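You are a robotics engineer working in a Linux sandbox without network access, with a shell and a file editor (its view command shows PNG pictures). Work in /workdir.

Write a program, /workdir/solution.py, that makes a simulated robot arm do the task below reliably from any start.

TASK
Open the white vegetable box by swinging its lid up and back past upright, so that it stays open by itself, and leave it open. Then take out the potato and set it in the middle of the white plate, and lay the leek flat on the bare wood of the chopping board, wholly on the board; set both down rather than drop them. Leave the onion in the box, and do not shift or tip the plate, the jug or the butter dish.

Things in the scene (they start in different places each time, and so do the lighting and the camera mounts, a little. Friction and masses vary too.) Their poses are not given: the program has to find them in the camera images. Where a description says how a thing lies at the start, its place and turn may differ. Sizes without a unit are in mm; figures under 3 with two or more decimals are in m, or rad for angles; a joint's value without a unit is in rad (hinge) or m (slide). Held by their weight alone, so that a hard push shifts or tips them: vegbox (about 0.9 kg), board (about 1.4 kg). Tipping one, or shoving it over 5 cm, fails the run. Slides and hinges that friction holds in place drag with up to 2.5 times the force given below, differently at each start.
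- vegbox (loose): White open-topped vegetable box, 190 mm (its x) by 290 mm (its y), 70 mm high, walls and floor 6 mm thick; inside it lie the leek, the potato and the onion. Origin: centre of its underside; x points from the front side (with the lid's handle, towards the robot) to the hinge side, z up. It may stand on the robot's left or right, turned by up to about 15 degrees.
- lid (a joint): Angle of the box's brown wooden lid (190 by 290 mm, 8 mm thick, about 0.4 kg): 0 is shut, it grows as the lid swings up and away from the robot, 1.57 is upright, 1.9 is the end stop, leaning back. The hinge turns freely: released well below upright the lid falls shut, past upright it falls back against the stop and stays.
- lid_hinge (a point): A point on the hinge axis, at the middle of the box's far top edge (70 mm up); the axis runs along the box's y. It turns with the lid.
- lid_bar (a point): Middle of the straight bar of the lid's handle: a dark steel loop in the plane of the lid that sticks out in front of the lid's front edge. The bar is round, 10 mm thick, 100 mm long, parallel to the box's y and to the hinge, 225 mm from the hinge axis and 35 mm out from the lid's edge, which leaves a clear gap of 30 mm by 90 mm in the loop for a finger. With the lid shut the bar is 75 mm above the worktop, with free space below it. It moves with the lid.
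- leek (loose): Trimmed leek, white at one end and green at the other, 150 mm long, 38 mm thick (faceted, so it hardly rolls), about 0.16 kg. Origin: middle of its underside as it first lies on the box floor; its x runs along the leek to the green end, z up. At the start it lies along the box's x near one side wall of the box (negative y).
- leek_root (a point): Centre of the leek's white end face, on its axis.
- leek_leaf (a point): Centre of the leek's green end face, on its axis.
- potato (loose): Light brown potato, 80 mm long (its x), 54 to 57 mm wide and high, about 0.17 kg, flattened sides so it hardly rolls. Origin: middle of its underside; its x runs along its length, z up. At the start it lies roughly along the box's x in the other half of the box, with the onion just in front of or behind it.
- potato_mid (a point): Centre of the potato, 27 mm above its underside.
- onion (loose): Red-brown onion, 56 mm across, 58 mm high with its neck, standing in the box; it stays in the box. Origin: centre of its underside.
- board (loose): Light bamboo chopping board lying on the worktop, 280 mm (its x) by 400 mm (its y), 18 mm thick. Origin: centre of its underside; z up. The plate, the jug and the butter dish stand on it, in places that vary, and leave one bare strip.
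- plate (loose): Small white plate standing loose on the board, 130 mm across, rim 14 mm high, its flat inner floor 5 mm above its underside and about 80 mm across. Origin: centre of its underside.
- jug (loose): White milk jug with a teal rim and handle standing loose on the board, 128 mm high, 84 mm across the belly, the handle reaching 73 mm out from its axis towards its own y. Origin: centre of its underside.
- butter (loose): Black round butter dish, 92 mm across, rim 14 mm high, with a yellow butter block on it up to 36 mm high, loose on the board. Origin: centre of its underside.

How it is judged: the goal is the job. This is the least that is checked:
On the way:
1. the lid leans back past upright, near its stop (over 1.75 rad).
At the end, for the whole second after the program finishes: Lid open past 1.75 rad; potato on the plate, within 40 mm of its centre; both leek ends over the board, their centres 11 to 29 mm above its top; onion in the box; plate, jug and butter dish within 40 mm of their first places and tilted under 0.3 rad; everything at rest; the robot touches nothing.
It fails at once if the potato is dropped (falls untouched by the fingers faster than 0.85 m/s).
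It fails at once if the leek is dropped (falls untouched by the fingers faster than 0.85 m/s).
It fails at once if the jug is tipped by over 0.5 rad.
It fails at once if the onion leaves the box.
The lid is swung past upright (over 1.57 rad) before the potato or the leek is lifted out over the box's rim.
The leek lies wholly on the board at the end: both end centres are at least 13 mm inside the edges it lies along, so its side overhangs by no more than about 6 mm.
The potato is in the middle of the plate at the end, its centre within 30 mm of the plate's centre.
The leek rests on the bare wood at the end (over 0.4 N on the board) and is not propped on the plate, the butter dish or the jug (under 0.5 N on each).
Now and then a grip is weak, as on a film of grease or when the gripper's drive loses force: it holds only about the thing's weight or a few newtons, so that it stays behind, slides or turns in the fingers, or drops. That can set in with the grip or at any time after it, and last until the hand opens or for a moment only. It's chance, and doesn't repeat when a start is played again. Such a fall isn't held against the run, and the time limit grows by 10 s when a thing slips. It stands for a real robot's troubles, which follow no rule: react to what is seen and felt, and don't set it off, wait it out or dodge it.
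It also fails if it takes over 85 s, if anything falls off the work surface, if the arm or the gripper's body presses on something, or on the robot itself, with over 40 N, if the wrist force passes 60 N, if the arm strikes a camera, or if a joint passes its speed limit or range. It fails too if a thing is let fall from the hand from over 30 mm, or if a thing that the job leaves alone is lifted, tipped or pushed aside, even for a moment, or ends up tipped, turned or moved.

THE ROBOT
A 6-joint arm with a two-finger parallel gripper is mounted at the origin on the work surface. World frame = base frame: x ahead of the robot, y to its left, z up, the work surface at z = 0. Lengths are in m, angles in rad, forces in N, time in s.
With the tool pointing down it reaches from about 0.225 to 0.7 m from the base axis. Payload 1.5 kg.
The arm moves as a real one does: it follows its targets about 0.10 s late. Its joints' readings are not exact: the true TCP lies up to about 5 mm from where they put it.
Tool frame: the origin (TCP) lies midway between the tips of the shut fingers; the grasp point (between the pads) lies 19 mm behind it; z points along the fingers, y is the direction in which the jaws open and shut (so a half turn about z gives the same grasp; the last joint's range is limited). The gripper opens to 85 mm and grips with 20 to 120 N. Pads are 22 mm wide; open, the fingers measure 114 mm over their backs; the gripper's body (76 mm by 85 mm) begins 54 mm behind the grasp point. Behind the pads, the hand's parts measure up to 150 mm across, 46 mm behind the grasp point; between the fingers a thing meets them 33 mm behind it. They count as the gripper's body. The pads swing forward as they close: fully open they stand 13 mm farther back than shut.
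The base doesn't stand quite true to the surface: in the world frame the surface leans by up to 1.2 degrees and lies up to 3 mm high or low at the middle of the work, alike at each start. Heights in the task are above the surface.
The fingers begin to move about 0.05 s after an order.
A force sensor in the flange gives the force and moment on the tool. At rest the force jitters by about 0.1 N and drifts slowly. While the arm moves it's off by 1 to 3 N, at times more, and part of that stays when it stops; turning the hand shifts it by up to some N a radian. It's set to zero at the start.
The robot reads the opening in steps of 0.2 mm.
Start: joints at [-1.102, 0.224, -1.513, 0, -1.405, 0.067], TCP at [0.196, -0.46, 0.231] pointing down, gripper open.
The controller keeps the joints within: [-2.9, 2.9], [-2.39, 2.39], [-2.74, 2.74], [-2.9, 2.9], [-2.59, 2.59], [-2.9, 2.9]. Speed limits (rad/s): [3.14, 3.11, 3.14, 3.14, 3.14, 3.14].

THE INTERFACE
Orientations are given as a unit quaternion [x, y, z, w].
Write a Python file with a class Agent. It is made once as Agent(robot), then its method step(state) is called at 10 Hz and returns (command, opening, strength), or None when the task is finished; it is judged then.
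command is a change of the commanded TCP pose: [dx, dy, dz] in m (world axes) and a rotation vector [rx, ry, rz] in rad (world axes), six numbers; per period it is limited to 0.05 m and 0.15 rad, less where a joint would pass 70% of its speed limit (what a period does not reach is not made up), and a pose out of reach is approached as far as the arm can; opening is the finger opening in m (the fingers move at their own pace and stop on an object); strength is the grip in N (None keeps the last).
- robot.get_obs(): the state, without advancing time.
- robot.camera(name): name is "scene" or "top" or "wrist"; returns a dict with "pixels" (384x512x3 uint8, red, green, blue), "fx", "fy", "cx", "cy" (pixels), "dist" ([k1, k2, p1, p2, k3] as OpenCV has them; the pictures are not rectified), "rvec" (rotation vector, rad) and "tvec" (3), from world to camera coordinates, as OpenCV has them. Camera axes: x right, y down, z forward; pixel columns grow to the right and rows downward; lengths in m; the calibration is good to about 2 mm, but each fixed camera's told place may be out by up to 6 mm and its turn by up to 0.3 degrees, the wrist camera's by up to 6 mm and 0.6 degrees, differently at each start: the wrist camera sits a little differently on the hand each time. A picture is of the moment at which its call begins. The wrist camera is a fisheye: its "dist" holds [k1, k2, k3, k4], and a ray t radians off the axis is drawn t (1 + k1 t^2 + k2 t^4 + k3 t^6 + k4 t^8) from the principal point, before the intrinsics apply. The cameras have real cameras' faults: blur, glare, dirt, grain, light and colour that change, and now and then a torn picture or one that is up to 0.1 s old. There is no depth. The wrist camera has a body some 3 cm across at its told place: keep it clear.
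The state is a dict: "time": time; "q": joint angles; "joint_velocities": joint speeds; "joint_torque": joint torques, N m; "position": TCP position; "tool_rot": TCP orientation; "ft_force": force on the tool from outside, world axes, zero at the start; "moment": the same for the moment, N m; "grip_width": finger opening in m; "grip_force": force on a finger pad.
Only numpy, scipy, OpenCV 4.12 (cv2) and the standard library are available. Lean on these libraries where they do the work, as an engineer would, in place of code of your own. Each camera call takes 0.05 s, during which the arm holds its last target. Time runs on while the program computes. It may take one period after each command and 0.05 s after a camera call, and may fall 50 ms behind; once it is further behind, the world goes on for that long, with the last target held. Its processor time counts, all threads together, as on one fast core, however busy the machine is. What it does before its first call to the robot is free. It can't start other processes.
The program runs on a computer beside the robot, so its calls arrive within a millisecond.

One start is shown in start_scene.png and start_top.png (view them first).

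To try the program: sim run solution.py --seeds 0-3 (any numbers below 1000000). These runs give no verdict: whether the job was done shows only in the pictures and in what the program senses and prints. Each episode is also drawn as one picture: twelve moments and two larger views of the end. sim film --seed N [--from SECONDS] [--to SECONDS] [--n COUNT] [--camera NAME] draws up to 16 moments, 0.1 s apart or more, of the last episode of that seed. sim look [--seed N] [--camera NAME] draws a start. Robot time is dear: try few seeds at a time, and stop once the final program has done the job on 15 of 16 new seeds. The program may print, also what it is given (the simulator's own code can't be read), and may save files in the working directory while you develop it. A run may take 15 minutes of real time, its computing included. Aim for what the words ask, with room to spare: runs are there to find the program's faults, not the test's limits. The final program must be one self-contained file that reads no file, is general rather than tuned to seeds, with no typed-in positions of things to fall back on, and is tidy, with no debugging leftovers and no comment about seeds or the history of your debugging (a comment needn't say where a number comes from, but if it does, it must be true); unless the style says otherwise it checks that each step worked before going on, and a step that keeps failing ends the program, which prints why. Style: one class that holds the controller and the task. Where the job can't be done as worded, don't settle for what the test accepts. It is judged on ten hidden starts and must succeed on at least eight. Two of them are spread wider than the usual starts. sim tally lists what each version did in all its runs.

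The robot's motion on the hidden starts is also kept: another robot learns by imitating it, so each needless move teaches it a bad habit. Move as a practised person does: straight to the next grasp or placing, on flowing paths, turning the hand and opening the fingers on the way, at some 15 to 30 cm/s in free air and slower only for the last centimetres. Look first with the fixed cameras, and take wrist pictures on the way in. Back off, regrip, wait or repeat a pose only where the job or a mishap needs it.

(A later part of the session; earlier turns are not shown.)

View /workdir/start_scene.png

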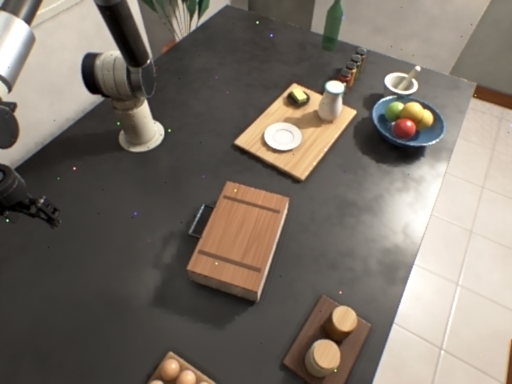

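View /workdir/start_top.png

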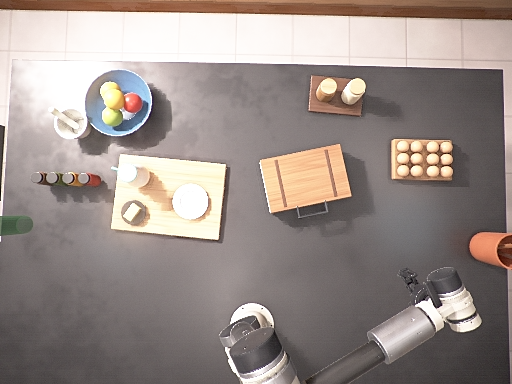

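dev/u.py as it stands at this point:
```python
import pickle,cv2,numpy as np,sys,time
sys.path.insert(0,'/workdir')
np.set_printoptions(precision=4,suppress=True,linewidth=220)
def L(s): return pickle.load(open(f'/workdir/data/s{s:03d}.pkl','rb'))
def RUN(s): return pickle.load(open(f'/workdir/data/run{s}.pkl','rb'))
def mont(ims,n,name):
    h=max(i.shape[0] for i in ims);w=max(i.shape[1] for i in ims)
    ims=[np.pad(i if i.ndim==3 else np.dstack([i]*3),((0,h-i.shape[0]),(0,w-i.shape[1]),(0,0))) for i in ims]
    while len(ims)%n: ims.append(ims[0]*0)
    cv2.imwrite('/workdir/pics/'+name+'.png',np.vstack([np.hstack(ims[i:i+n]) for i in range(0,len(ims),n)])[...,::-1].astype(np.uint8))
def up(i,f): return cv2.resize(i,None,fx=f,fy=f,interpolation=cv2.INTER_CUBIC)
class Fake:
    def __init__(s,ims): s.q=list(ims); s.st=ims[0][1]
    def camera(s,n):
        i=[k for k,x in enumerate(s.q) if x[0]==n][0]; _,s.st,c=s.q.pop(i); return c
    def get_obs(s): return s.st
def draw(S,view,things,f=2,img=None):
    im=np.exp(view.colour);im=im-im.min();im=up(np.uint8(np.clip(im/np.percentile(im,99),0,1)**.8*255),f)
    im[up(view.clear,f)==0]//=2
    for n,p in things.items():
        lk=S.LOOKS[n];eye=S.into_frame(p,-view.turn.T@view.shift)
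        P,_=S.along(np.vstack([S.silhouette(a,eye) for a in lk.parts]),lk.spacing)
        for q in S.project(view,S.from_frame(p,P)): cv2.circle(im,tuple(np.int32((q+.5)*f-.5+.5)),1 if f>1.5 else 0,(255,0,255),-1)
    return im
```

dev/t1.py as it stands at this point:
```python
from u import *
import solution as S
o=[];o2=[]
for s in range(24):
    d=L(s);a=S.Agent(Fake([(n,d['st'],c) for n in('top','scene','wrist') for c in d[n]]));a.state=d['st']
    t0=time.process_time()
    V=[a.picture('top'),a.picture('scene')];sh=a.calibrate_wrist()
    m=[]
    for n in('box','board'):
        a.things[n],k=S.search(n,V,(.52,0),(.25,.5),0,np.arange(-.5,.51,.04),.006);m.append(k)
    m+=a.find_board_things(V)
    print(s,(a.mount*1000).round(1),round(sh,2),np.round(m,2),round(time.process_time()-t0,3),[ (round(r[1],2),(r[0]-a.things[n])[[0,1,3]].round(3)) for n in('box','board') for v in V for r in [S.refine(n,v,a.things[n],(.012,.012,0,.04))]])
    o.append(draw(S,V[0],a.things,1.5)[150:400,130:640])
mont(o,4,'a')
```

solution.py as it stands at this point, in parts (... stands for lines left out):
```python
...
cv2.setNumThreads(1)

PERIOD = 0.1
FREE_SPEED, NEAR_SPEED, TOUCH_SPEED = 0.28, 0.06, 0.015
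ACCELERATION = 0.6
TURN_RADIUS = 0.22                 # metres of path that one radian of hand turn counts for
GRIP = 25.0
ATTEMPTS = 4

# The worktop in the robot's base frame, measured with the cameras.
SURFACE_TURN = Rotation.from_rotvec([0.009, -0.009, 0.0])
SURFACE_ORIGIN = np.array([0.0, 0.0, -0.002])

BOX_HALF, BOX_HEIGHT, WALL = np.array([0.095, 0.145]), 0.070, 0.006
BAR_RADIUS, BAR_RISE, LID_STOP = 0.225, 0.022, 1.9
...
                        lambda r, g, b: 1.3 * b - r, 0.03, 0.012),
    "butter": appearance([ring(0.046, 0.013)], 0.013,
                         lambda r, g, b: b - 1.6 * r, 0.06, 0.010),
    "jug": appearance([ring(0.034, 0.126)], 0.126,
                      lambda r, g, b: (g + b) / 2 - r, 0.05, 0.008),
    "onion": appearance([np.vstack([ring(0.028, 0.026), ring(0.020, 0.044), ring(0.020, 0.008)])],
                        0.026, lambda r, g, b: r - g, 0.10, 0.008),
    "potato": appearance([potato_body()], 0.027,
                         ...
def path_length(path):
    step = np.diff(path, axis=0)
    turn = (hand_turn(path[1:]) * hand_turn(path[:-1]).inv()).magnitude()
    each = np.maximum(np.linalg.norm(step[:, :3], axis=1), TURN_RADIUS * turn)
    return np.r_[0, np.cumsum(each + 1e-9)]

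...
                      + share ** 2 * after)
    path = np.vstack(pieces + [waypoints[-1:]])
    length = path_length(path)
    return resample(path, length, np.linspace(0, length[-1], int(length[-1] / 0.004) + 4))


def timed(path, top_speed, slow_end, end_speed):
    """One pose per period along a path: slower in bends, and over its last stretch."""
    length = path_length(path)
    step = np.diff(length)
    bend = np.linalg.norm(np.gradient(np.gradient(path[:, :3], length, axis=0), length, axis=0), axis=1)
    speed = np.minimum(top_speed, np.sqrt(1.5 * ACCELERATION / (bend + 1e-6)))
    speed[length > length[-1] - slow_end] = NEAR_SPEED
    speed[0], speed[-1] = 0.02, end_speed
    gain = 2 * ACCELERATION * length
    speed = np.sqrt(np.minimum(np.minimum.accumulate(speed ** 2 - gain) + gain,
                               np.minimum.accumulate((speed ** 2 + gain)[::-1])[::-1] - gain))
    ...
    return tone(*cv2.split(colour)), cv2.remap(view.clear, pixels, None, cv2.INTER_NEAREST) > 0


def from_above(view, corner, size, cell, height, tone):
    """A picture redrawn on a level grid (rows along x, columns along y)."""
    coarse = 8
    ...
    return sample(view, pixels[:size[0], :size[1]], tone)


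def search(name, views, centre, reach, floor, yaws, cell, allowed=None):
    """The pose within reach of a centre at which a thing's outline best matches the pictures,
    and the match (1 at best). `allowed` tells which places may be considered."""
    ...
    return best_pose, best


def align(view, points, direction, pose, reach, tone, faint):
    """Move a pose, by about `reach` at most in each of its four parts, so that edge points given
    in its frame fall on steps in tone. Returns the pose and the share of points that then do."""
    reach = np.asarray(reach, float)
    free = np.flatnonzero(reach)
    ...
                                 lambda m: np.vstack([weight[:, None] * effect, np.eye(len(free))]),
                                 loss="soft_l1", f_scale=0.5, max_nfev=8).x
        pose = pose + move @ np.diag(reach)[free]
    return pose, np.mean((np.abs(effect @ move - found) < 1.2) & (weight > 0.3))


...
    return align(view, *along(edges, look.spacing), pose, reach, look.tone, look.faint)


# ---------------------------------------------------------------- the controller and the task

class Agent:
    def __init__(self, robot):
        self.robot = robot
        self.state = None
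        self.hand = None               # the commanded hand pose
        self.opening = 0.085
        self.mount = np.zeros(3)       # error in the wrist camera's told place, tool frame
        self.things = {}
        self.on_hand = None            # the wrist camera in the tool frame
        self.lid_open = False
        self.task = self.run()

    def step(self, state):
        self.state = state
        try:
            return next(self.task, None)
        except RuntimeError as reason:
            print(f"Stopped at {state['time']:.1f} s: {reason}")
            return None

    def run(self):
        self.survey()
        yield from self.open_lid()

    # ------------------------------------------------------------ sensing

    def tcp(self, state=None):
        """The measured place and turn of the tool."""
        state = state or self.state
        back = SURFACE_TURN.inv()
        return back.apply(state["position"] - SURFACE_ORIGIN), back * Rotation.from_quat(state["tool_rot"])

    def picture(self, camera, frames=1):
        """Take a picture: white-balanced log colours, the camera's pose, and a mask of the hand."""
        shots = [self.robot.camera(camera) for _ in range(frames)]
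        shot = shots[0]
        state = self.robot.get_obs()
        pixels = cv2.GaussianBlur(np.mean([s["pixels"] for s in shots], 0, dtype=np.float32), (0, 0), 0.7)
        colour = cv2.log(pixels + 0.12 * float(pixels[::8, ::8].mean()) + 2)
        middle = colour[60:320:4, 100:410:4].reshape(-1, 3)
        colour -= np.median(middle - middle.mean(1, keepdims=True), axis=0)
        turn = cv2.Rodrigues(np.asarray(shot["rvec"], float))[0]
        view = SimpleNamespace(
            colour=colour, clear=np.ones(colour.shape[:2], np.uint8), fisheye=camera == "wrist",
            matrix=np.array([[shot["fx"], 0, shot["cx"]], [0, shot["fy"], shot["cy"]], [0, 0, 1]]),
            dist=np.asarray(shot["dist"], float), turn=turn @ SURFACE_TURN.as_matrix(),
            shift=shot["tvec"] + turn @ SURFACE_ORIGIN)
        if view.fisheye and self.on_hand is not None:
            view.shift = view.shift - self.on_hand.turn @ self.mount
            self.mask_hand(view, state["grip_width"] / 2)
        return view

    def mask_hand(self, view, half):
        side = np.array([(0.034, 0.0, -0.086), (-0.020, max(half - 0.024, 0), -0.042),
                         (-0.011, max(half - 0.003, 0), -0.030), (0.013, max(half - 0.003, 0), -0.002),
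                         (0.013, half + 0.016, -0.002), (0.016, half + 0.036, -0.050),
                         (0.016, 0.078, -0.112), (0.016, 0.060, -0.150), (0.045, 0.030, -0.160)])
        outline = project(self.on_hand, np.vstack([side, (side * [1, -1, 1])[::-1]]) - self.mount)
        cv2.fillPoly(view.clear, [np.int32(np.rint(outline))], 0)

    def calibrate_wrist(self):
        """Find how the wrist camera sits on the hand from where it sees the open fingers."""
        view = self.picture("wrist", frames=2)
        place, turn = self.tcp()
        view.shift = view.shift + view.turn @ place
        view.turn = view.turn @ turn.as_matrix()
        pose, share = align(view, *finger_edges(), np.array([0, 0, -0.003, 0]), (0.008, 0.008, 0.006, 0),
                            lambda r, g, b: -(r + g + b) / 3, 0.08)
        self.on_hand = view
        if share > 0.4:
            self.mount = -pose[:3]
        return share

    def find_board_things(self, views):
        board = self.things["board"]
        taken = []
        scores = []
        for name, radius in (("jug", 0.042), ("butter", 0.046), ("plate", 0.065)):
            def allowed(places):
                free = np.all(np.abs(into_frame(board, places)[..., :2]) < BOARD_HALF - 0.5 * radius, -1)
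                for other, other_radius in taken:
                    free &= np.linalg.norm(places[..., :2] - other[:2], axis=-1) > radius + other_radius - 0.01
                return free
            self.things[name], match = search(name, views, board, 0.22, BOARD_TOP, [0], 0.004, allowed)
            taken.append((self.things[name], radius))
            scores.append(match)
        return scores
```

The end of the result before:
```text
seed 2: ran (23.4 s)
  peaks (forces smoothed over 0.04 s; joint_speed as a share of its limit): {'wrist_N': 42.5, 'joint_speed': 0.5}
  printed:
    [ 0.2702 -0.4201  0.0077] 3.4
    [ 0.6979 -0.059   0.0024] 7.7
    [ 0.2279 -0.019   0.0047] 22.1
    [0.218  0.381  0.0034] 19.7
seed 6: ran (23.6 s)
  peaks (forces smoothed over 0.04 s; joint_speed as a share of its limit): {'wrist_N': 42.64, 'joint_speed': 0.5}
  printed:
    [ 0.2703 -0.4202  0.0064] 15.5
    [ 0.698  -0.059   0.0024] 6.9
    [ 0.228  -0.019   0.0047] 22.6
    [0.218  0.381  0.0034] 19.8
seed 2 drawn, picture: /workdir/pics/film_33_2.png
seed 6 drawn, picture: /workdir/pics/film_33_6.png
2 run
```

```bash
cd /workdir; python3 - <<'E'
s=open('solution.py').read()
s=s[:s.index('# ---------------------------------------------------------------- the controller and the task')]
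def rep(a,b):
    global s
    assert s.count(a)==1,a
    s=s.replace(a,b)
rep('''FREE_SPEED, NEAR_SPEED, TOUCH_SPEED = 0.28, 0.06, 0.015
''','''FREE_SPEED, NEAR_SPEED, TOUCH_SPEED = 0.28, 0.035, 0.012
''')
rep('''GRIP = 25.0
''','''GRIP = 22.0
MARGIN = 0.022                     # clearance that the hand and its load try to keep
''')
rep('''# The worktop in the robot's base frame, measured with the cameras.
SURFACE_TURN = Rotation.from_rotvec([0.009, -0.009, 0.0])
SURFACE_ORIGIN = np.array([0.0, 0.0, -0.002])
''','''# The worktop in the robot's base frame, measured by touching it with the fingertips.
SURFACE_TURN = Rotation.from_rotvec([-0.0045, 0.0057, 0.0])
SURFACE_ORIGIN = np.array([0.0, 0.0, 0.0069])
SHOULDER, HAND_LENGTH, WRIST_REACH = np.array([0.0, 0.0, 0.255]), 0.308, 0.75
''')
rep('''    "jug": appearance([ring(0.034, 0.126)], 0.126,
                      lambda r, g, b: (g + b) / 2 - r, 0.05, 0.008),
''','''    "jug": appearance([ring(0.034, 0.126)], 0.126,
                      lambda r, g, b: g - r, 0.05, 0.008),
''')
rep('''def timed(path, top_speed, slow_end, end_speed):
    """One pose per period along a path: slower in bends, and over its last stretch."""''','''def timed(path, end_speed=NEAR_SPEED, creep=0.0, top_speed=FREE_SPEED):
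    """One pose per period along a path: slower in bends, easing down to the end speed,
    which is kept over the last `creep` metres."""''')
rep('''    speed[length > length[-1] - slow_end] = NEAR_SPEED
    speed[0], speed[-1] = 0.02, end_speed
''','''    speed = np.minimum(speed, end_speed + 2.8 * np.maximum(length[-1] - creep - length, 0))
    speed[0] = 0.02
''')
rep('''    each = np.maximum(np.linalg.norm(step[:, :3], axis=1), TURN_RADIUS * turn)''','''    each = np.hypot(np.linalg.norm(step[:, :3], axis=1), TURN_RADIUS * turn)''')
rep('TURN_RADIUS = 0.22 ','TURN_RADIUS = 0.20 ')
rep('int(length[-1] / 0.004) + 4','int(length[-1] / 0.003) + 4')
a=s.index('def search(');b=s.index('def align(')
s=s[:a]+'''def level_grid(centre, reach, cell, height):
    x, y = (centre[i] + np.arange(-r, r + cell / 2, cell) for i, r in enumerate(np.broadcast_to(reach, 2)))
    return np.dstack(np.broadcast_arrays(x[:, None], y[None], height))


def best_place(maps, offsets, weights, places, cell, yaws, barred):
    """Slide and turn a pattern of weighted points over maps, one stack of them per picture."""
    rows, columns = places.shape[:2]
    border = (maps.shape[2] - rows) // 2
    best_pose, best = None, -np.inf
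    for yaw in yaws:
        match = np.zeros((len(maps), rows, columns), np.float32)
        cells = np.rint(offsets @ yaw_matrix(yaw)[:2].T / cell).astype(int) + border
        for (i, j), weight in zip(cells, weights(yaw).tolist()):
            for layer, factor in enumerate(weight):
                match += factor * maps[:, layer, i:i + rows, j:j + columns]
        if len(maps) > 1:              # cameras disagree by some millimetres
            match = (match + [cv2.dilate(m, np.ones((3, 3))) for m in match]) / 2
        _, peak, _, (j, i) = cv2.minMaxLoc(match.mean(0) / len(offsets) - np.float32(barred))
        if peak > best:
            best_pose, best = np.r_[places[i, j], yaw], peak
    return best_pose, best


def search(name, views, places, yaws, barred=0):
    """Where on a level grid a thing's outline best matches the pictures, and how well (1 at best)."""
    look = LOOKS[name]
    cell = places[1, 0, 0] - places[0, 0, 0]
    edges = np.vstack([silhouette(part, np.array([0, 0, 10.0])) for part in look.parts])
    points, direction = along(edges * [1, 1, 0], 1.5 * look.spacing)
    inward = np.cross([0, 0, 1], direction)
    maps = []
    for view in views:
        tone, clear = from_above(view, places, np.linalg.norm(points, axis=1).max(), look)
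        tone = cv2.GaussianBlur(tone, (0, 0), 1.0)
        slope = np.stack([cv2.Sobel(tone, -1, 0, 1), cv2.Sobel(tone, -1, 1, 0)]) / 4
        maps.append(clear * slope / (np.hypot(*slope) + look.faint))
    return best_place(np.array(maps), points, lambda yaw: inward @ yaw_matrix(yaw)[:2].T,
                      places, cell, yaws, barred)


def search_jug(views, places, barred):
    """Find the jug by the thin teal lines of its rim and handle; its yaw points along the handle."""
    look = LOOKS["jug"]
    points = np.vstack([ring(0.031, 0, 20), [(x, 0, 0) for x in np.linspace(0.040, 0.064, 6)]])
    maps = []
    for view in views:
        tone, clear = from_above(view, places, 0.064, look)
        ridge = cv2.GaussianBlur(tone, (0, 0), 0.8) - cv2.GaussianBlur(tone, (0, 0), 2.2)
        maps.append([clear * ridge / (np.abs(ridge) + 0.03)])
    return best_place(np.array(maps), points, lambda yaw: np.ones((len(points), 1)), places,
                      places[1, 0, 0] - places[0, 0, 0], np.arange(-np.pi, np.pi, np.pi / 12), barred)


'''+s[b:]
a=s.index('def from_above(');b=s.index('def level_grid(')
s=s[:a]+'''def from_above(view, places, border, look):
    """A picture's tone redrawn on a level grid, widened by a border, at the height of an outline."""
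    cell = places[1, 0, 0] - places[0, 0, 0]
    extra = int(border / cell) + 2
    size = np.add(places.shape[:2], 2 * extra)
    coarse = 8
    x, y = (places[0, 0, i] + cell * (coarse * np.arange(-1, size[i] // coarse + 2) + (coarse - 1) / 2 - extra)
            for i in range(2))
    pixels = project(view, np.dstack(np.broadcast_arrays(x[:, None], y[None], places[0, 0, 2] + look.level)))
    pixels = cv2.resize(pixels, None, fx=coarse, fy=coarse)[coarse:, coarse:]
    return sample(view, pixels[:size[0], :size[1]], look.tone)


'''+s[b:]
rep('''    return pose, np.mean((np.abs(effect @ move - found) < 1.2) & (weight > 0.3))''','''    seen = clear.all(1)
    agree = seen & (np.abs(effect @ move - found) < 1.5) & (weight > 0.3)
    return pose, agree.sum() / max(seen.sum(), 0.4 * len(points))''')
rep("Returns the pose and the share of points that then do.","Returns the pose and the share of those in sight that do.")
s+='''# ---------------------------------------------------------------- the controller and the task

class Agent:
    def __init__(self, robot):
        self.robot = robot
        self.state = None
        self.hand = None               # the commanded hand pose
        self.turn = None               # the commanded orientation
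        self.opening = 0.085
        self.forces = []               # the latest force readings
        self.mount = np.zeros(3)       # error in the wrist camera's told place, tool frame
        self.on_hand = None            # the wrist camera, posed in the tool frame
        self.things = {}               # poses by name
        self.lid_open = False
        self.load = np.zeros((0, 4))   # spheres, in the tool frame, that cover what is held
        self.task = self.run()

    def step(self, state):
        self.state = state
        self.forces = self.forces[-5:] + [np.asarray(state["ft_force"])]
        try:
            return next(self.task, None)
        except RuntimeError as reason:
            print(f"Stopped at {state['time']:.1f} s: {reason}")
            return None

    def report(self, text):
        print(f"{self.state['time']:.1f} s: {text}")

    # ------------------------------------------------------------ the task

    def run(self):
        yield from self.survey()
        yield from self.open_lid()
        for name in ("potato", "leek"):
            yield from self.transfer(name)
        yield from self.hold(2)
        self.report("done")

    def survey(self):
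        """Find the box, the board and what stands on it with the fixed cameras."""
        place, self.turn = self.tcp()
        ahead = self.turn.apply([1, 0, 0])
        self.hand = np.r_[place, 0, 0, np.arctan2(ahead[1], ahead[0])]
        self.calibrate_wrist()
        for attempt in range(ATTEMPTS):
            views = [self.picture(camera, frames=1 + attempt) for camera in ("top", "scene")]
            worktop = level_grid((0.52, 0.0), (0.27, 0.54), 0.006, 0.0)
            matches = {}
            for name in ("board", "box"):
                barred = name == "box" and self.inset("board", worktop) > -0.08
                pose, matches[name] = search(name, views, worktop, np.arange(-0.6, 0.61, 0.04), barred)
                fits = [refine(name, view, pose, (0.01, 0.01, 0, 0.03)) for view in views]
                self.things[name] = np.average([fit for fit, _ in fits], 0, [share + 0.01 for _, share in fits])
            matches.update(self.find_tableware(views))
            missing = [name for name, match in matches.items() if match < (0.15 if name == "jug" else 0.35)]
            if not missing:
                return
            yield from self.hold(1)
        raise RuntimeError(f"cannot make out the {' or the '.join(missing)}")

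    def open_lid(self):
        for _ in range(ATTEMPTS):
            if (yield from self.grip_bar()) and (yield from self.swing_lid()):
                self.lid_open = True
                if (yield from self.find_vegetables()):
                    self.report("the lid is open")
                    return
                self.lid_open = False
            self.report("the lid did not open")
            box, match = search("box", [self.picture("top"), self.picture("scene")],
                                level_grid(self.things["box"], 0.05, 0.004, 0.0),
                                self.things["box"][3] + np.arange(-0.1, 0.11, 0.02))
            if match < 0.3:
                raise RuntimeError("neither the shut lid nor the vegetables can be seen")
            self.things["box"] = box
        raise RuntimeError("the lid would not open")

    def at_bar(self, angle):
        """The hand on the bar at a lid angle. It leans forward as the lid rises, which saves
        reach and puts the rear finger under the bar."""
        box = self.things["box"]
        tilt = np.interp(angle, [0, 0.9, LID_STOP], [0.15, 0.42, 0.55])
        bar = [BOX_HALF[0] - BAR_RADIUS * np.cos(angle + BAR_RISE), 0,
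               BOX_HEIGHT + BAR_RADIUS * np.sin(angle + BAR_RISE)]
        return drawn_back(np.r_[from_frame(box, bar), box[3], tilt, -np.pi / 2], -0.013)

    def grip_bar(self):
        def goal():                    # the front finger goes down the middle of the loop's gap
            return self.at_bar(0)

        def look():
            before = self.things["box"]
            if self.sight("box", self.picture("wrist"), (0.014, 0.014, 0.014, 0.04)):
                for name in ("board", "plate", "butter", "jug"):
                    self.things[name][:2] += 0.6 * (self.things["box"] - before)[:2]

        self.opening = 0.025
        path = self.plan(goal(), approaches=(0.09, 0.13, 0.17))
        if not (yield from self.follow(timed(path, creep=0.014), goal, look, (0.085, 0.05))):
            return False
        if (yield from self.close_on(0.010, 0.004)):
            return True
        self.opening = 0.025
        yield from self.hold(2)
        return False

    def swing_lid(self):
        """Lead the lid round to its stop. Once the rear finger carries the bar the jaws are eased,
        so that the bar can turn between them without dragging the box."""
        path = np.array([self.at_bar(angle) for angle in np.linspace(0, LID_STOP - 0.03, 120)])
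        eased = self.at_bar(0.8)[2]
        for hand in timed(path, end_speed=0.05, top_speed=0.22):
            if hand[2] > eased:
                self.opening = 0.014
            if self.state["grip_width"] < 0.005 or self.push() > 25:
                self.opening = 0.025
                yield from self.hold(4)
                return False
            yield self.command(hand)
        self.opening = 0.022
        yield from self.hold(1)
        return True

    def find_vegetables(self):
        box = self.things["box"]
        places = level_grid(box, (0.11, 0.14), 0.003, WALL)
        for attempt in range(ATTEMPTS):
            view = self.picture("wrist")
            barred = self.inset("box", places) < 0.022
            matches = []
            for name, yaws in (("onion", [0]), ("potato", np.arange(0, np.pi, np.pi / 12)),
                               ("leek", np.arange(0, 2 * np.pi, np.pi / 18))):
                pose, match = search(name, [view], places, box[3] + np.array(yaws), barred)
                self.things[name] = refine(name, view, pose, (0.006, 0.006, 0, 0.12 * (name != "onion")))[0]
                barred = barred | (np.linalg.norm(places - pose[:3], axis=-1) < 0.04)
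                matches.append(match)
            if min(matches[1:]) > 0.3:
                return True
            yield from self.go_to_viewpoint(np.r_[box[:3], box[3]], attempt)
        return False

    def transfer(self, name):
        for _ in range(ATTEMPTS + 1):
            if not (yield from self.pick(name)):
                self.report(f"missed the {name}")
            elif not (yield from self.place(name)):
                self.report(f"the {name} slipped")
            elif (yield from self.confirm(name)):
                self.report(f"the {name} is in place")
                return
            yield from self.find_again(name)
        raise RuntimeError(f"the {name} could not be put in its place")

    def pick(self, name):
        hold = HOLDS[name]
        flip, tilt, opening = self.choose_grasp(name)

        def goal():
            x, y, z, yaw = self.things[name]
            return np.array([x, y, z + hold.height, yaw + flip, tilt, 0])

        def look():
            self.sight(name, self.picture("wrist"), (0.014, 0.014, 0.012, 0.15))

        path = self.plan(goal(), approaches=(0.10, 0.14, 0.18), opening=opening, ignore=name)
        if not (yield from self.follow(timed(path), goal, look, (0.14, 0.085), opening)):
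            return False
        return (yield from self.close_on(hold.width, 0.008))

    def place(self, name):
        hold = HOLDS[name]
        spheres = np.array(hold.spheres)
        local = hand_turn(self.hand).inv().apply(from_frame(self.things.pop(name), spheres[:, :3]) - self.hand[:3])
        self.load = np.c_[local, spheres[:, 3]]
        target = self.choose_plate_pose() if name == "potato" else self.choose_leek_pose()
        anchor = "plate" if name == "potato" else "board"
        offset = target[:3] - self.things[anchor][:3]

        def goal():
            return np.r_[self.things[anchor][:3] + offset, target[3:]]

        def look():
            self.sight(anchor, self.picture("wrist"), (0.012, 0.012, 0.008, 0))

        def held():
            return self.state["grip_width"] > hold.width - 0.014

        path = self.plan(goal(), approaches=(0.06, 0.10, 0.14, 0.18), opening=hold.width)
        path = path[path_length(path) < path_length(path)[-1] - 0.003]
        yield from self.follow(timed(path, TOUCH_SPEED), goal, look, (0.06,), held=held)
        landed = held() and (yield from self.touch_down(goal()[2], held))
        self.load = np.zeros((0, 4))
        self.things[name] = np.r_[self.hand[:2], self.support(self.hand), self.hand[3]]
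        self.opening = hold.width + 0.018
        yield from self.hold(2)
        return landed

    def touch_down(self, height, held):
        """Lower the load until it is felt to rest on something."""
        free = np.median(self.forces, 0)[2]
        while held() and self.hand[2] > height - 0.010:
            early = self.hand[2] > height + 0.006
            if self.forces[-1][2] - free > (12 if early else 2.5):
                yield self.command(np.r_[self.hand[:2], self.tcp()[0][2], self.hand[3:]])
                return not early
            yield self.command(shifted(self.hand, [0, 0, -TOUCH_SPEED * PERIOD * (2 if early else 1)]))
        return False

    def confirm(self, name):
        yield from self.follow(timed(rounded([self.hand, shifted(self.hand, [0, 0, 0.11])])))
        view = self.picture("wrist")
        return True

    def find_again(self, name):
        raise RuntimeError("lost")
        yield

    def go_to_viewpoint(self, pose, attempt):
        raise RuntimeError("not seen")
        yield

    # ------------------------------------------------------------ choosing poses and paths

    def inset(self, name, points):
        """How far points lie inside the edges of the box or the board."""
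        half = BOX_HALF if name == "box" else BOARD_HALF
        return np.min(half - np.abs(into_frame(self.things[name], points)[..., :2]), -1)

    def support(self, pose):
        """The height of what lies beneath a place."""
        if self.inset("box", pose[:3]) > 0:
            return WALL
        if np.linalg.norm((pose[:3] - self.things["plate"][:3])[:2]) < 0.055:
            return BOARD_TOP + PLATE_FLOOR
        return BOARD_TOP if self.inset("board", pose[:3]) > 0 else 0.0

    def distance(self, points, ignore=None):
        """Distance from points to the nearest thing that must not be touched."""
        things = {name: pose for name, pose in self.things.items() if name != ignore}
        posts = [(name, x, radius, top) for name, x, radius, top in (
            ("plate", 0, 0.065, 0.014), ("butter", 0, 0.046, 0.016), ("butter", 0, 0.034, 0.036),
            ("jug", 0, 0.042, 0.128), ("jug", 0.058, 0.018, 0.128), ("onion", 0, 0.028, 0.058),
            ("potato", -0.012, 0.028, 0.055), ("potato", 0.012, 0.028, 0.055),
            *(("leek", x, 0.021, 0.038) for x in (-0.056, -0.028, 0, 0.028, 0.056))) if name in things]
        nearest = np.full(points.shape[:-1], np.inf)

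        def include(*outside):
            beyond = np.sqrt(sum(np.maximum(part, 0) ** 2 for part in outside))
            np.minimum(nearest, beyond + np.minimum(np.max(outside, 0), 0), out=nearest)

        for name, x, radius, top in posts:
            px, py, pz, yaw = things[name]
            include(np.hypot(points[..., 0] - px - x * np.cos(yaw), points[..., 1] - py - x * np.sin(yaw)) - radius,
                    points[..., 2] - pz - top)
        x, y, z = np.moveaxis(into_frame(things["box"], points), -1, 0)
        include(np.abs(np.maximum(np.abs(x) - BOX_HALF[0], np.abs(y) - BOX_HALF[1]) + WALL / 2) - WALL / 2,
                z - BOX_HEIGHT)
        angle = LID_STOP if self.lid_open else 0
        x, z = x - BOX_HALF[0], z - BOX_HEIGHT
        out, up = z * np.sin(angle) - x * np.cos(angle), z * np.cos(angle) + x * np.sin(angle)
        for length, half_width in ((2 * BOX_HALF[0], BOX_HALF[1]), (BAR_RADIUS + 0.005, 0.055)):
            include(np.abs(out - length / 2) - length / 2, np.abs(y) - half_width, np.abs(up - 0.005) - 0.005)
        return nearest

    def clearance(self, hands, opening, ignore=None):
        """For each hand pose, the least gap that the hand and its load leave."""
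        spheres = np.vstack([hand_spheres(opening), self.load])
        centres = hands[:, None, :3] + spheres[:, :3] @ hand_turn(hands).as_matrix().transpose(0, 2, 1)
        return np.min(self.distance(centres, ignore) - spheres[:, 3], 1)

    @staticmethod
    def strain(hands):
        """For each hand pose, how far (as a length) it lies outside the arm's easy range."""
        wrist = hands[:, :3] - hand_turn(hands).apply([0, 0, HAND_LENGTH]) - SHOULDER
        twist = np.arctan2(wrist[:, 1], wrist[:, 0]) - hands[:, 3] - hands[:, 5]
        return (np.maximum(np.linalg.norm(wrist, axis=1) - WRIST_REACH, 0)
                + np.maximum(0.19 - np.hypot(wrist[:, 0], wrist[:, 1]), 0)
                + 0.2 * np.maximum(np.abs(twist) - 2.5, 0))

    def awkwardness(self, hands, opening, ignore=None, margin=MARGIN):
        """The cost of going to each pose: lack of room there and just above, and the turn needed."""
        above = shifted(hands, [0, 0, 0.05])
        room = np.minimum(self.clearance(hands, opening, ignore), self.clearance(above, opening, ignore))
        return (np.maximum(margin - room, 0) + 3 * self.strain(above)
                + 0.004 * np.abs(hands[:, 3] - self.hand[3]))

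    def choose_grasp(self, name):
        """The half turn, the tilt and the opening with which a thing is best gripped."""
        hold = HOLDS[name]
        x, y, z, yaw = self.things[name]
        options = []
        for opening in hold.opening - np.array([0, 0.005, 0.010]):
            choices = np.array(list(product(np.pi * np.arange(-2, 3), (0.1, 0.2, 0.3, 0.4))))
            hands = np.array([[x, y, z + hold.height, yaw + flip, tilt, 0] for flip, tilt in choices])
            cost = (self.awkwardness(hands, opening, name, margin=0.008) + 0.01 * choices[:, 1]
                    + 0.3 * (hold.opening - opening))
            camera = hands[:, :3] + hand_turn(hands).apply([0.078, 0.008, -0.142])
            cost += np.maximum(0.045 - self.distance(camera, name), 0)
            options.append((cost.min(), *choices[cost.argmin()], opening))
        return min(options)[1:]

    def choose_plate_pose(self):
        hold = HOLDS["potato"]
        centre = self.things["plate"][:3] + [0, 0, PLATE_FLOOR + hold.height]
        hands = np.array([np.r_[centre, self.hand[3] + turn, self.hand[4:]] for turn in np.arange(-3, 3.01, 0.1)])
        return hands[np.argmin(self.awkwardness(hands, hold.width + 0.018, "plate", margin=0.035))]

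    def choose_leek_pose(self):
        """The place on the board that leaves most room round the leek and the hand."""
        hold, board = HOLDS["leek"], self.things["board"]
        centres = from_frame(board, level_grid((0, 0), BOARD_HALF - 0.028, 0.007, BOARD_TOP).reshape(-1, 3))
        body = np.array([(x, 0, 0.008) for x in np.linspace(-0.06, 0.06, 5)])
        corners = slab((0.075, 0.019), 0, 0)[::2]
        hands, gaps = [], []
        for yaw in board[3] + np.arange(-np.pi / 2, np.pi / 2, np.pi / 16):
            turn = yaw_matrix(yaw).T
            edge = self.inset("board", centres[:, None] + corners @ turn).min(1)
            spots = centres[edge > 0]
            gap = np.minimum(edge[edge > 0], self.distance(spots[:, None] + body @ turn).min(1) - 0.022)
            for i, flip in product(np.argsort(-gap)[:12], (-np.pi, 0, np.pi)):
                hands.append(np.r_[spots[i] + [0, 0, hold.height], yaw + flip, self.hand[4:]])
                gaps.append(gap[i])
        hands, gaps = np.array(hands), np.array(gaps)
        best = np.argmin(self.awkwardness(hands, hold.width + 0.018, margin=0.018) - np.minimum(gaps, 0.035))
        if gaps[best] < 0.002:
            raise RuntimeError("there is no bare place on the board for the leek")
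        return hands[best]

    def plan(self, goal, approaches, opening=None, ignore=None):
        """The shortest of a few rounded paths that leaves along the fingers or straight up,
        comes down onto the goal and keeps clear of things on the way."""
        start = self.hand
        opening = self.opening if opening is None else opening
        at_bar = start[5] != 0 and start[2] > 0.2 and self.lid_open
        if at_bar:
            exits = [[drawn_back(start, 0.045)]]
        else:
            exits = [[shifted(start, [0, 0, height - start[2]])]
                     for height in (0.09, 0.125, 0.16, 0.20) if height > start[2] + 0.02]
            if start[2] > 0.085:
                exits.append([])
        routes = []
        for leave, approach, detour in product(exits, approaches, (0, 0.07, 0.14)):
            above = drawn_back(goal, approach) if goal[5] else shifted(goal, [0, 0, approach])
            middle = ((leave[0] if leave else start) + above) / 2
            middle[:2] *= 1 - detour / np.linalg.norm(middle[:2])
            route = np.array([start, *leave, *([middle] if detour else []), above, goal])
            routes.append((path_length(route)[-1], route))
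        best_path, best = None, np.inf
        for length, route in sorted(routes, key=lambda entry: entry[0]):
            if length > best:
                break
            path = rounded(route)
            probes = path[::4]
            # Near its ends a path cannot be asked for more room than the ends themselves have.
            room = self.clearance(np.vstack([probes, goal]), opening, ignore)
            wanted = np.minimum(MARGIN, np.minimum(
                min(room[0], MARGIN) + 0.2 * np.linalg.norm(probes[:, :2] - start[:2], axis=1),
                min(room[-1], MARGIN) + 0.2 * np.linalg.norm(probes[:, :2] - goal[:2], axis=1)))
            cost = length + 10 * np.sum(np.maximum(wanted - room[:-1], 0) + self.strain(probes))
            if cost < best:
                best_path, best = path, cost
        return best_path

    # ------------------------------------------------------------ moving

    def command(self, hand):
        turn = hand_turn(hand)
        change = np.r_[SURFACE_TURN.apply(hand[:3] - self.hand[:3]),
                       SURFACE_TURN.apply((turn * self.turn.inv()).as_rotvec())]
        self.hand, self.turn = hand, turn
        return change, self.opening, GRIP

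    def hold(self, periods):
        for _ in range(periods):
            yield self.command(self.hand)

    def push(self):
        """The sudden part of the force on the tool; the sensor's bias wanders too much for more."""
        return np.linalg.norm(self.forces[-1] - np.median(self.forces, 0))

    def follow(self, poses, goal=None, look=None, look_at=(), opening=None, held=None):
        """Run along timed poses. `look` is called as the way left falls below each of `look_at`,
        and what it changes in `goal()` is blended in. The fingers go to `opening` once under way.
        Stops and returns False on a bump, or when `held()` fails."""
        look_at = list(look_at)
        way = path_length(np.vstack([self.hand, poses]))
        planned = goal() if goal else np.zeros(6)
        correction, previous = np.zeros(6), self.hand
        for pose, gone in zip(poses, way):
            if held and not held():
                last = self.hand - previous
                for share in (0.6, 0.25):
                    yield self.command(self.hand + share * last)
                return False
            if self.push() > (10 if way[-1] - gone > 0.06 else 6) and gone > 0.02:
                self.report("bumped into something")
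                yield self.command(self.hand + 1.3 * (previous - self.hand))
                return False
            if look_at and way[-1] - gone < look_at[0] and gone > 0.02:
                look_at = [left for left in look_at if left < way[-1] - gone]
                look()
            if opening is not None and gone > 0.05:
                self.opening = opening
            if goal:
                correction += 0.5 * (goal() - planned - correction)
            previous = self.hand
            yield self.command(pose + correction)
        return True

    def close_on(self, width, tolerance):
        """Shut the fingers; tell whether they then grip something of the right width."""
        self.opening = 0.0
        for _ in range(8):
            before = self.state["grip_width"]
            yield from self.hold(1)
            if abs(self.state["grip_width"] - before) < 0.002 and self.state["grip_force"] > 0.5 * GRIP:
                break
        return abs(self.state["grip_width"] - width) < tolerance and self.state["grip_force"] > 0.5 * GRIP

    # ------------------------------------------------------------ sensing

    def tcp(self):
        """The measured place and turn of the tool."""
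        back = SURFACE_TURN.inv()
        return (back.apply(self.state["position"] - SURFACE_ORIGIN),
                back * Rotation.from_quat(self.state["tool_rot"]))

    def picture(self, camera, frames=1):
        """Take a picture: white-balanced log colours, the camera's pose, and a mask of the hand."""
        shots = [self.robot.camera(camera) for _ in range(frames)]
        shot = shots[0]
        pixels = cv2.GaussianBlur(np.mean([s["pixels"] for s in shots], 0, dtype=np.float32), (0, 0), 0.7)
        colour = cv2.log(pixels + 0.12 * float(pixels[::8, ::8].mean()) + 2)
        middle = colour[60:320:4, 100:410:4].reshape(-1, 3)
        colour -= np.median(middle - middle.mean(1, keepdims=True), axis=0)
        turn = cv2.Rodrigues(np.asarray(shot["rvec"], float))[0]
        view = SimpleNamespace(
            colour=colour, clear=np.ones(colour.shape[:2], np.uint8), fisheye=camera == "wrist",
            matrix=np.array([[shot["fx"], 0, shot["cx"]], [0, shot["fy"], shot["cy"]], [0, 0, 1]]),
            dist=np.asarray(shot["dist"], float), turn=turn @ SURFACE_TURN.as_matrix(),
            shift=shot["tvec"] + turn @ SURFACE_ORIGIN)
        if view.fisheye and self.on_hand is not None:
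            view.shift = view.shift - self.on_hand.turn @ self.mount
            self.mask_hand(view)
        return view

    def mask_hand(self, view):
        half = self.state["grip_width"] / 2
        side = np.array([(0.034, 0.0, -0.086), (-0.020, max(half - 0.024, 0), -0.042),
                         (-0.011, max(half - 0.003, 0), -0.030), (0.013, max(half - 0.003, 0), -0.004),
                         (0.013, half + 0.016, -0.004), (0.016, half + 0.036, -0.050),
                         (0.016, 0.078, -0.112), (0.016, 0.060, -0.150), (0.045, 0.030, -0.160)])
        outlines = [np.vstack([side, (side * [1, -1, 1])[::-1]])]
        outlines += [sphere[:3] + ring(sphere[3] + 0.006, 0, 12) for sphere in self.load]
        for outline in outlines:
            cv2.fillPoly(view.clear, [np.int32(np.rint(project(self.on_hand, outline - self.mount)))], 0)

    def calibrate_wrist(self):
        """Find how the wrist camera sits on the hand from where it sees the open fingers."""
        place, turn = self.tcp()
        for attempt in range(ATTEMPTS):
            view = self.picture("wrist", frames=1 + attempt)
            view.shift = view.shift + view.turn @ place
            view.turn = view.turn @ turn.as_matrix()
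            pose, share = align(view, *finger_edges(), np.array([0, 0, -0.003, 0]), (0.008, 0.008, 0.006, 0),
                                lambda r, g, b: -(r + g + b) / 3, 0.08)
            if share > 0.6:
                self.mount = -pose[:3]
                break
        self.on_hand = view

    def sight(self, name, view, reach):
        """Update a thing's pose from a wrist picture, if it fits. Its height is known, so a misfit
        in height (a late picture of a moving hand) is taken out along the fingers."""
        before = self.things[name]
        pose, share = refine(name, view, before, reach)
        if share < 0.55:
            return False
        fingers = self.turn.apply([0, 0, 1])
        pose[:3] -= fingers * (pose[2] - before[2]) / fingers[2]
        self.things[name] = pose
        return True

    def find_tableware(self, views):
        """Find the plate, the butter dish and the jug on the board; return how well each matched."""
        places = level_grid(self.things["board"], (0.16, 0.21), 0.003, BOARD_TOP)
        inset = self.inset("board", places)
        room = np.full(places.shape[:2], np.inf)
        matches = {}
        for name, radius in (("plate", 0.065), ("butter", 0.046), ("jug", 0.042)):
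            barred = (inset < 0.5 * radius) | (room < radius - 0.01)
            self.things[name], matches[name] = (search_jug(views, places, barred) if name == "jug"
                                                else search(name, views, places, [0], barred))
            room = np.minimum(room, np.linalg.norm(places - self.things[name][:3], axis=-1) - radius)
        return matches
'''
open('solution.py','w').write(s)
E
cd dev; cat > t1.py <<'E'
from u import *
import solution as S
o=[]
for s in range(24):
    d=L(s);a=S.Agent(Fake([(n,d['st'],c) for n in('top','scene','wrist') for c in d[n]*5]));a.state=d['st']
    t0=time.process_time()
    n=len(list(a.survey()));t1=time.process_time()
    V=[a.picture('top'),a.picture('scene')]
    m=a.find_tableware(V)
    a.lid_open=True;a.hand=np.r_[a.things['box'][:2],.014,a.things['box'][3],.1,0];a.things['potato']=a.things['plate']+[0,0,.005,0]
    t2=time.process_time();h=a.choose_leek_pose();t3=time.process_time()
    a.things['leek']=h[:4]-[0,0,.008,0]
    body=S.from_frame(a.things['leek'],np.array([(x,0,.008) for x in np.linspace(-.06,.06,9)]))
    print(s,n,(a.mount*1000).round(1),np.round(list(m.values()),2),round(t1-t0,3),round(t3-t2,3),'jugyaw %.2f'%a.things['jug'][3],'rplate %.2f'%np.hypot(*a.things['plate'][:2]),'leek',h[:4].round(2),'gap %.3f edge %.3f hand %.3f'%(a.distance(body,'leek').min()-.02,a.inset('board',S.from_frame(a.things['leek'],S.slab((.075,.019),0,0))).min(),a.clearance(h[None],.056,'leek')[0]))
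    a.things.pop('potato');im=draw(S,V[0],a.things,1.5)
    q=S.project(V[0],S.from_frame(a.things['leek'],np.array([[-.075,0,.02],[.075,0,.02]])));cv2.line(im,*[tuple(np.int32(p*1.5)) for p in q],(0,150,0),12)
    q=S.project(V[0],S.from_frame(a.things['jug'],np.array([[0,0,.126],[.07,0,.126]])));cv2.line(im,*[tuple(np.int32(p*1.5)) for p in q],(255,0,0),1)
    o.append(im[150:400,130:640])
mont(o,4,'a')
E
python3 t1.py
```

View /workdir/pics/a.png

```text
0 0 [ 2.6 -1.5  4.4] [0.67 0.47 0.21] 0.156 0.034 jugyaw 1.83 rplate 0.55 leek [0.44 0.17 0.03 0.04] gap 0.040 edge 0.044 hand 0.019
1 0 [2.  4.4 3.2] [0.83 0.75 0.33] 0.143 0.035 jugyaw 0.26 rplate 0.51 leek [ 0.51 -0.3   0.03  1.55] gap 0.034 edge 0.037 hand 0.016
2 0 [3.7 0.3 1.4] [0.73 0.59 0.34] 0.14 0.034 jugyaw 1.31 rplate 0.57 leek [ 0.46  0.18  0.03 -0.09] gap 0.023 edge 0.016 hand 0.031
3 0 [-0.9  0.5  4.7] [0.84 0.82 0.36] 0.143 0.034 jugyaw 1.31 rplate 0.52 leek [ 0.55 -0.18  0.03  0.33] gap 0.042 edge 0.042 hand 0.018
4 0 [-1.3  0.5 -2.2] [0.79 0.58 0.36] 0.145 0.034 jugyaw 1.57 rplate 0.60 leek [ 0.57  0.06  0.03 -0.65] gap 0.022 edge 0.018 hand 0.033
5 0 [-4.4 -0.3 -0.6] [0.8  0.81 0.37] 0.149 0.035 jugyaw 1.57 rplate 0.59 leek [ 0.45 -0.29  0.03  0.69] gap 0.040 edge 0.039 hand 0.022
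6 0 [-0.6 -1.2  6.2] [0.83 0.67 0.24] 0.142 0.034 jugyaw 1.31 rplate 0.63 leek [0.4  0.22 0.03 1.15] gap 0.038 edge 0.035 hand 0.029
7 0 [-0.7  2.4  3.5] [0.87 0.8  0.35] 0.141 0.034 jugyaw 1.83 rplate 0.61 leek [ 0.49 -0.17  0.03 -1.3 ] gap 0.046 edge 0.044 hand 0.052
8 0 [0.7 3.2 3.3] [0.6  0.41 0.25] 0.139 0.035 jugyaw 1.57 rplate 0.55 leek [ 0.55  0.09  0.03 -0.03] gap 0.032 edge 0.030 hand 0.021
9 0 [-0.3 -1.5  3.4] [0.77 0.74 0.23] 0.14 0.035 jugyaw 2.09 rplate 0.51 leek [ 0.56 -0.19  0.03  0.08] gap 0.038 edge 0.044 hand 0.023
10 0 [ 3.4  4.2 -0.5] [0.73 0.6  0.32] 0.143 0.034 jugyaw 1.57 rplate 0.54 leek [0.44 0.18 0.03 0.85] gap 0.027 edge 0.025 hand 0.026
11 0 [ 4.4 -0.4  0.5] [0.62 0.36 0.16] 0.146 0.033 jugyaw 1.57 rplate 0.51 leek [0.43 0.13 0.03 0.91] gap 0.038 edge 0.034 hand 0.017
12 0 [-2.3  1.1  5.4] [0.88 0.72 0.39] 0.146 0.037 jugyaw 1.57 rplate 0.58 leek [ 0.42 -0.34  0.03 -1.26] gap 0.045 edge 0.038 hand 0.032
13 0 [ 0.2 -1.9  4.6] [0.85 0.73 0.42] 0.196 0.047 jugyaw 1.83 rplate 0.64 leek [ 0.5  -0.24  0.03 -1.28] gap 0.044 edge 0.038 hand 0.022
14 0 [ 2.2 -0.8  3.3] [0.88 0.82 0.46] 0.193 0.045 jugyaw 1.57 rplate 0.50 leek [ 0.44 -0.38  0.03 -0.74] gap 0.022 edge 0.018 hand 0.036
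15 0 [-1.7  6.   6. ] [0.87 0.7  0.32] 0.153 0.032 jugyaw 1.31 rplate 0.59 leek [ 0.38  0.17  0.03 -1.21] gap 0.038 edge 0.035 hand 0.041
16 0 [2.4 1.9 5.2] [0.87 0.65 0.34] 0.129 0.033 jugyaw 1.83 rplate 0.60 leek [ 0.42 -0.31  0.03 -1.11] gap 0.041 edge 0.038 hand 0.019
17 0 [-3.8  2.4  5.7] [0.65 0.38 0.23] 0.134 0.033 jugyaw 1.57 rplate 0.58 leek [0.41 0.17 0.03 0.02] gap 0.035 edge 0.037 hand 0.048
18 0 [2.5 0.1 6.2] [0.82 0.73 0.34] 0.13 0.034 jugyaw 1.57 rplate 0.54 leek [ 0.53 -0.36  0.03 -1.17] gap 0.040 edge 0.038 hand 0.032
19 0 [1.  4.3 1.9] [0.88 0.73 0.39] 0.133 0.035 jugyaw 1.57 rplate 0.62 leek [ 0.38 -0.35  0.03 -1.36] gap 0.037 edge 0.037 hand 0.023
20 0 [-0.7  0.3  4.5] [0.88 0.74 0.48] 0.13 0.033 jugyaw 1.83 rplate 0.53 leek [ 0.39 -0.38  0.03 -1.08] gap 0.039 edge 0.038 hand 0.030
21 0 [-2.   0.8  3.4] [0.76 0.45 0.26] 0.129 0.034 jugyaw 1.57 rplate 0.59 leek [ 0.44  0.22  0.03 -0.87] gap 0.028 edge 0.018 hand 0.024
22 0 [ 2.  -0.1  0.4] [0.83 0.75 0.33] 0.134 0.033 jugyaw 1.83 rplate 0.53 leek [ 0.41 -0.27  0.03  1.44] gap 0.042 edge 0.042 hand 0.037
23 0 [0.7 0.6 6.9] [0.83 0.62 0.37] 0.139 0.033 jugyaw 1.57 rplate 0.59 leek [ 0.47  0.22  0.03 -0.65] gap 0.017 edge 0.013 hand 0.033
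```

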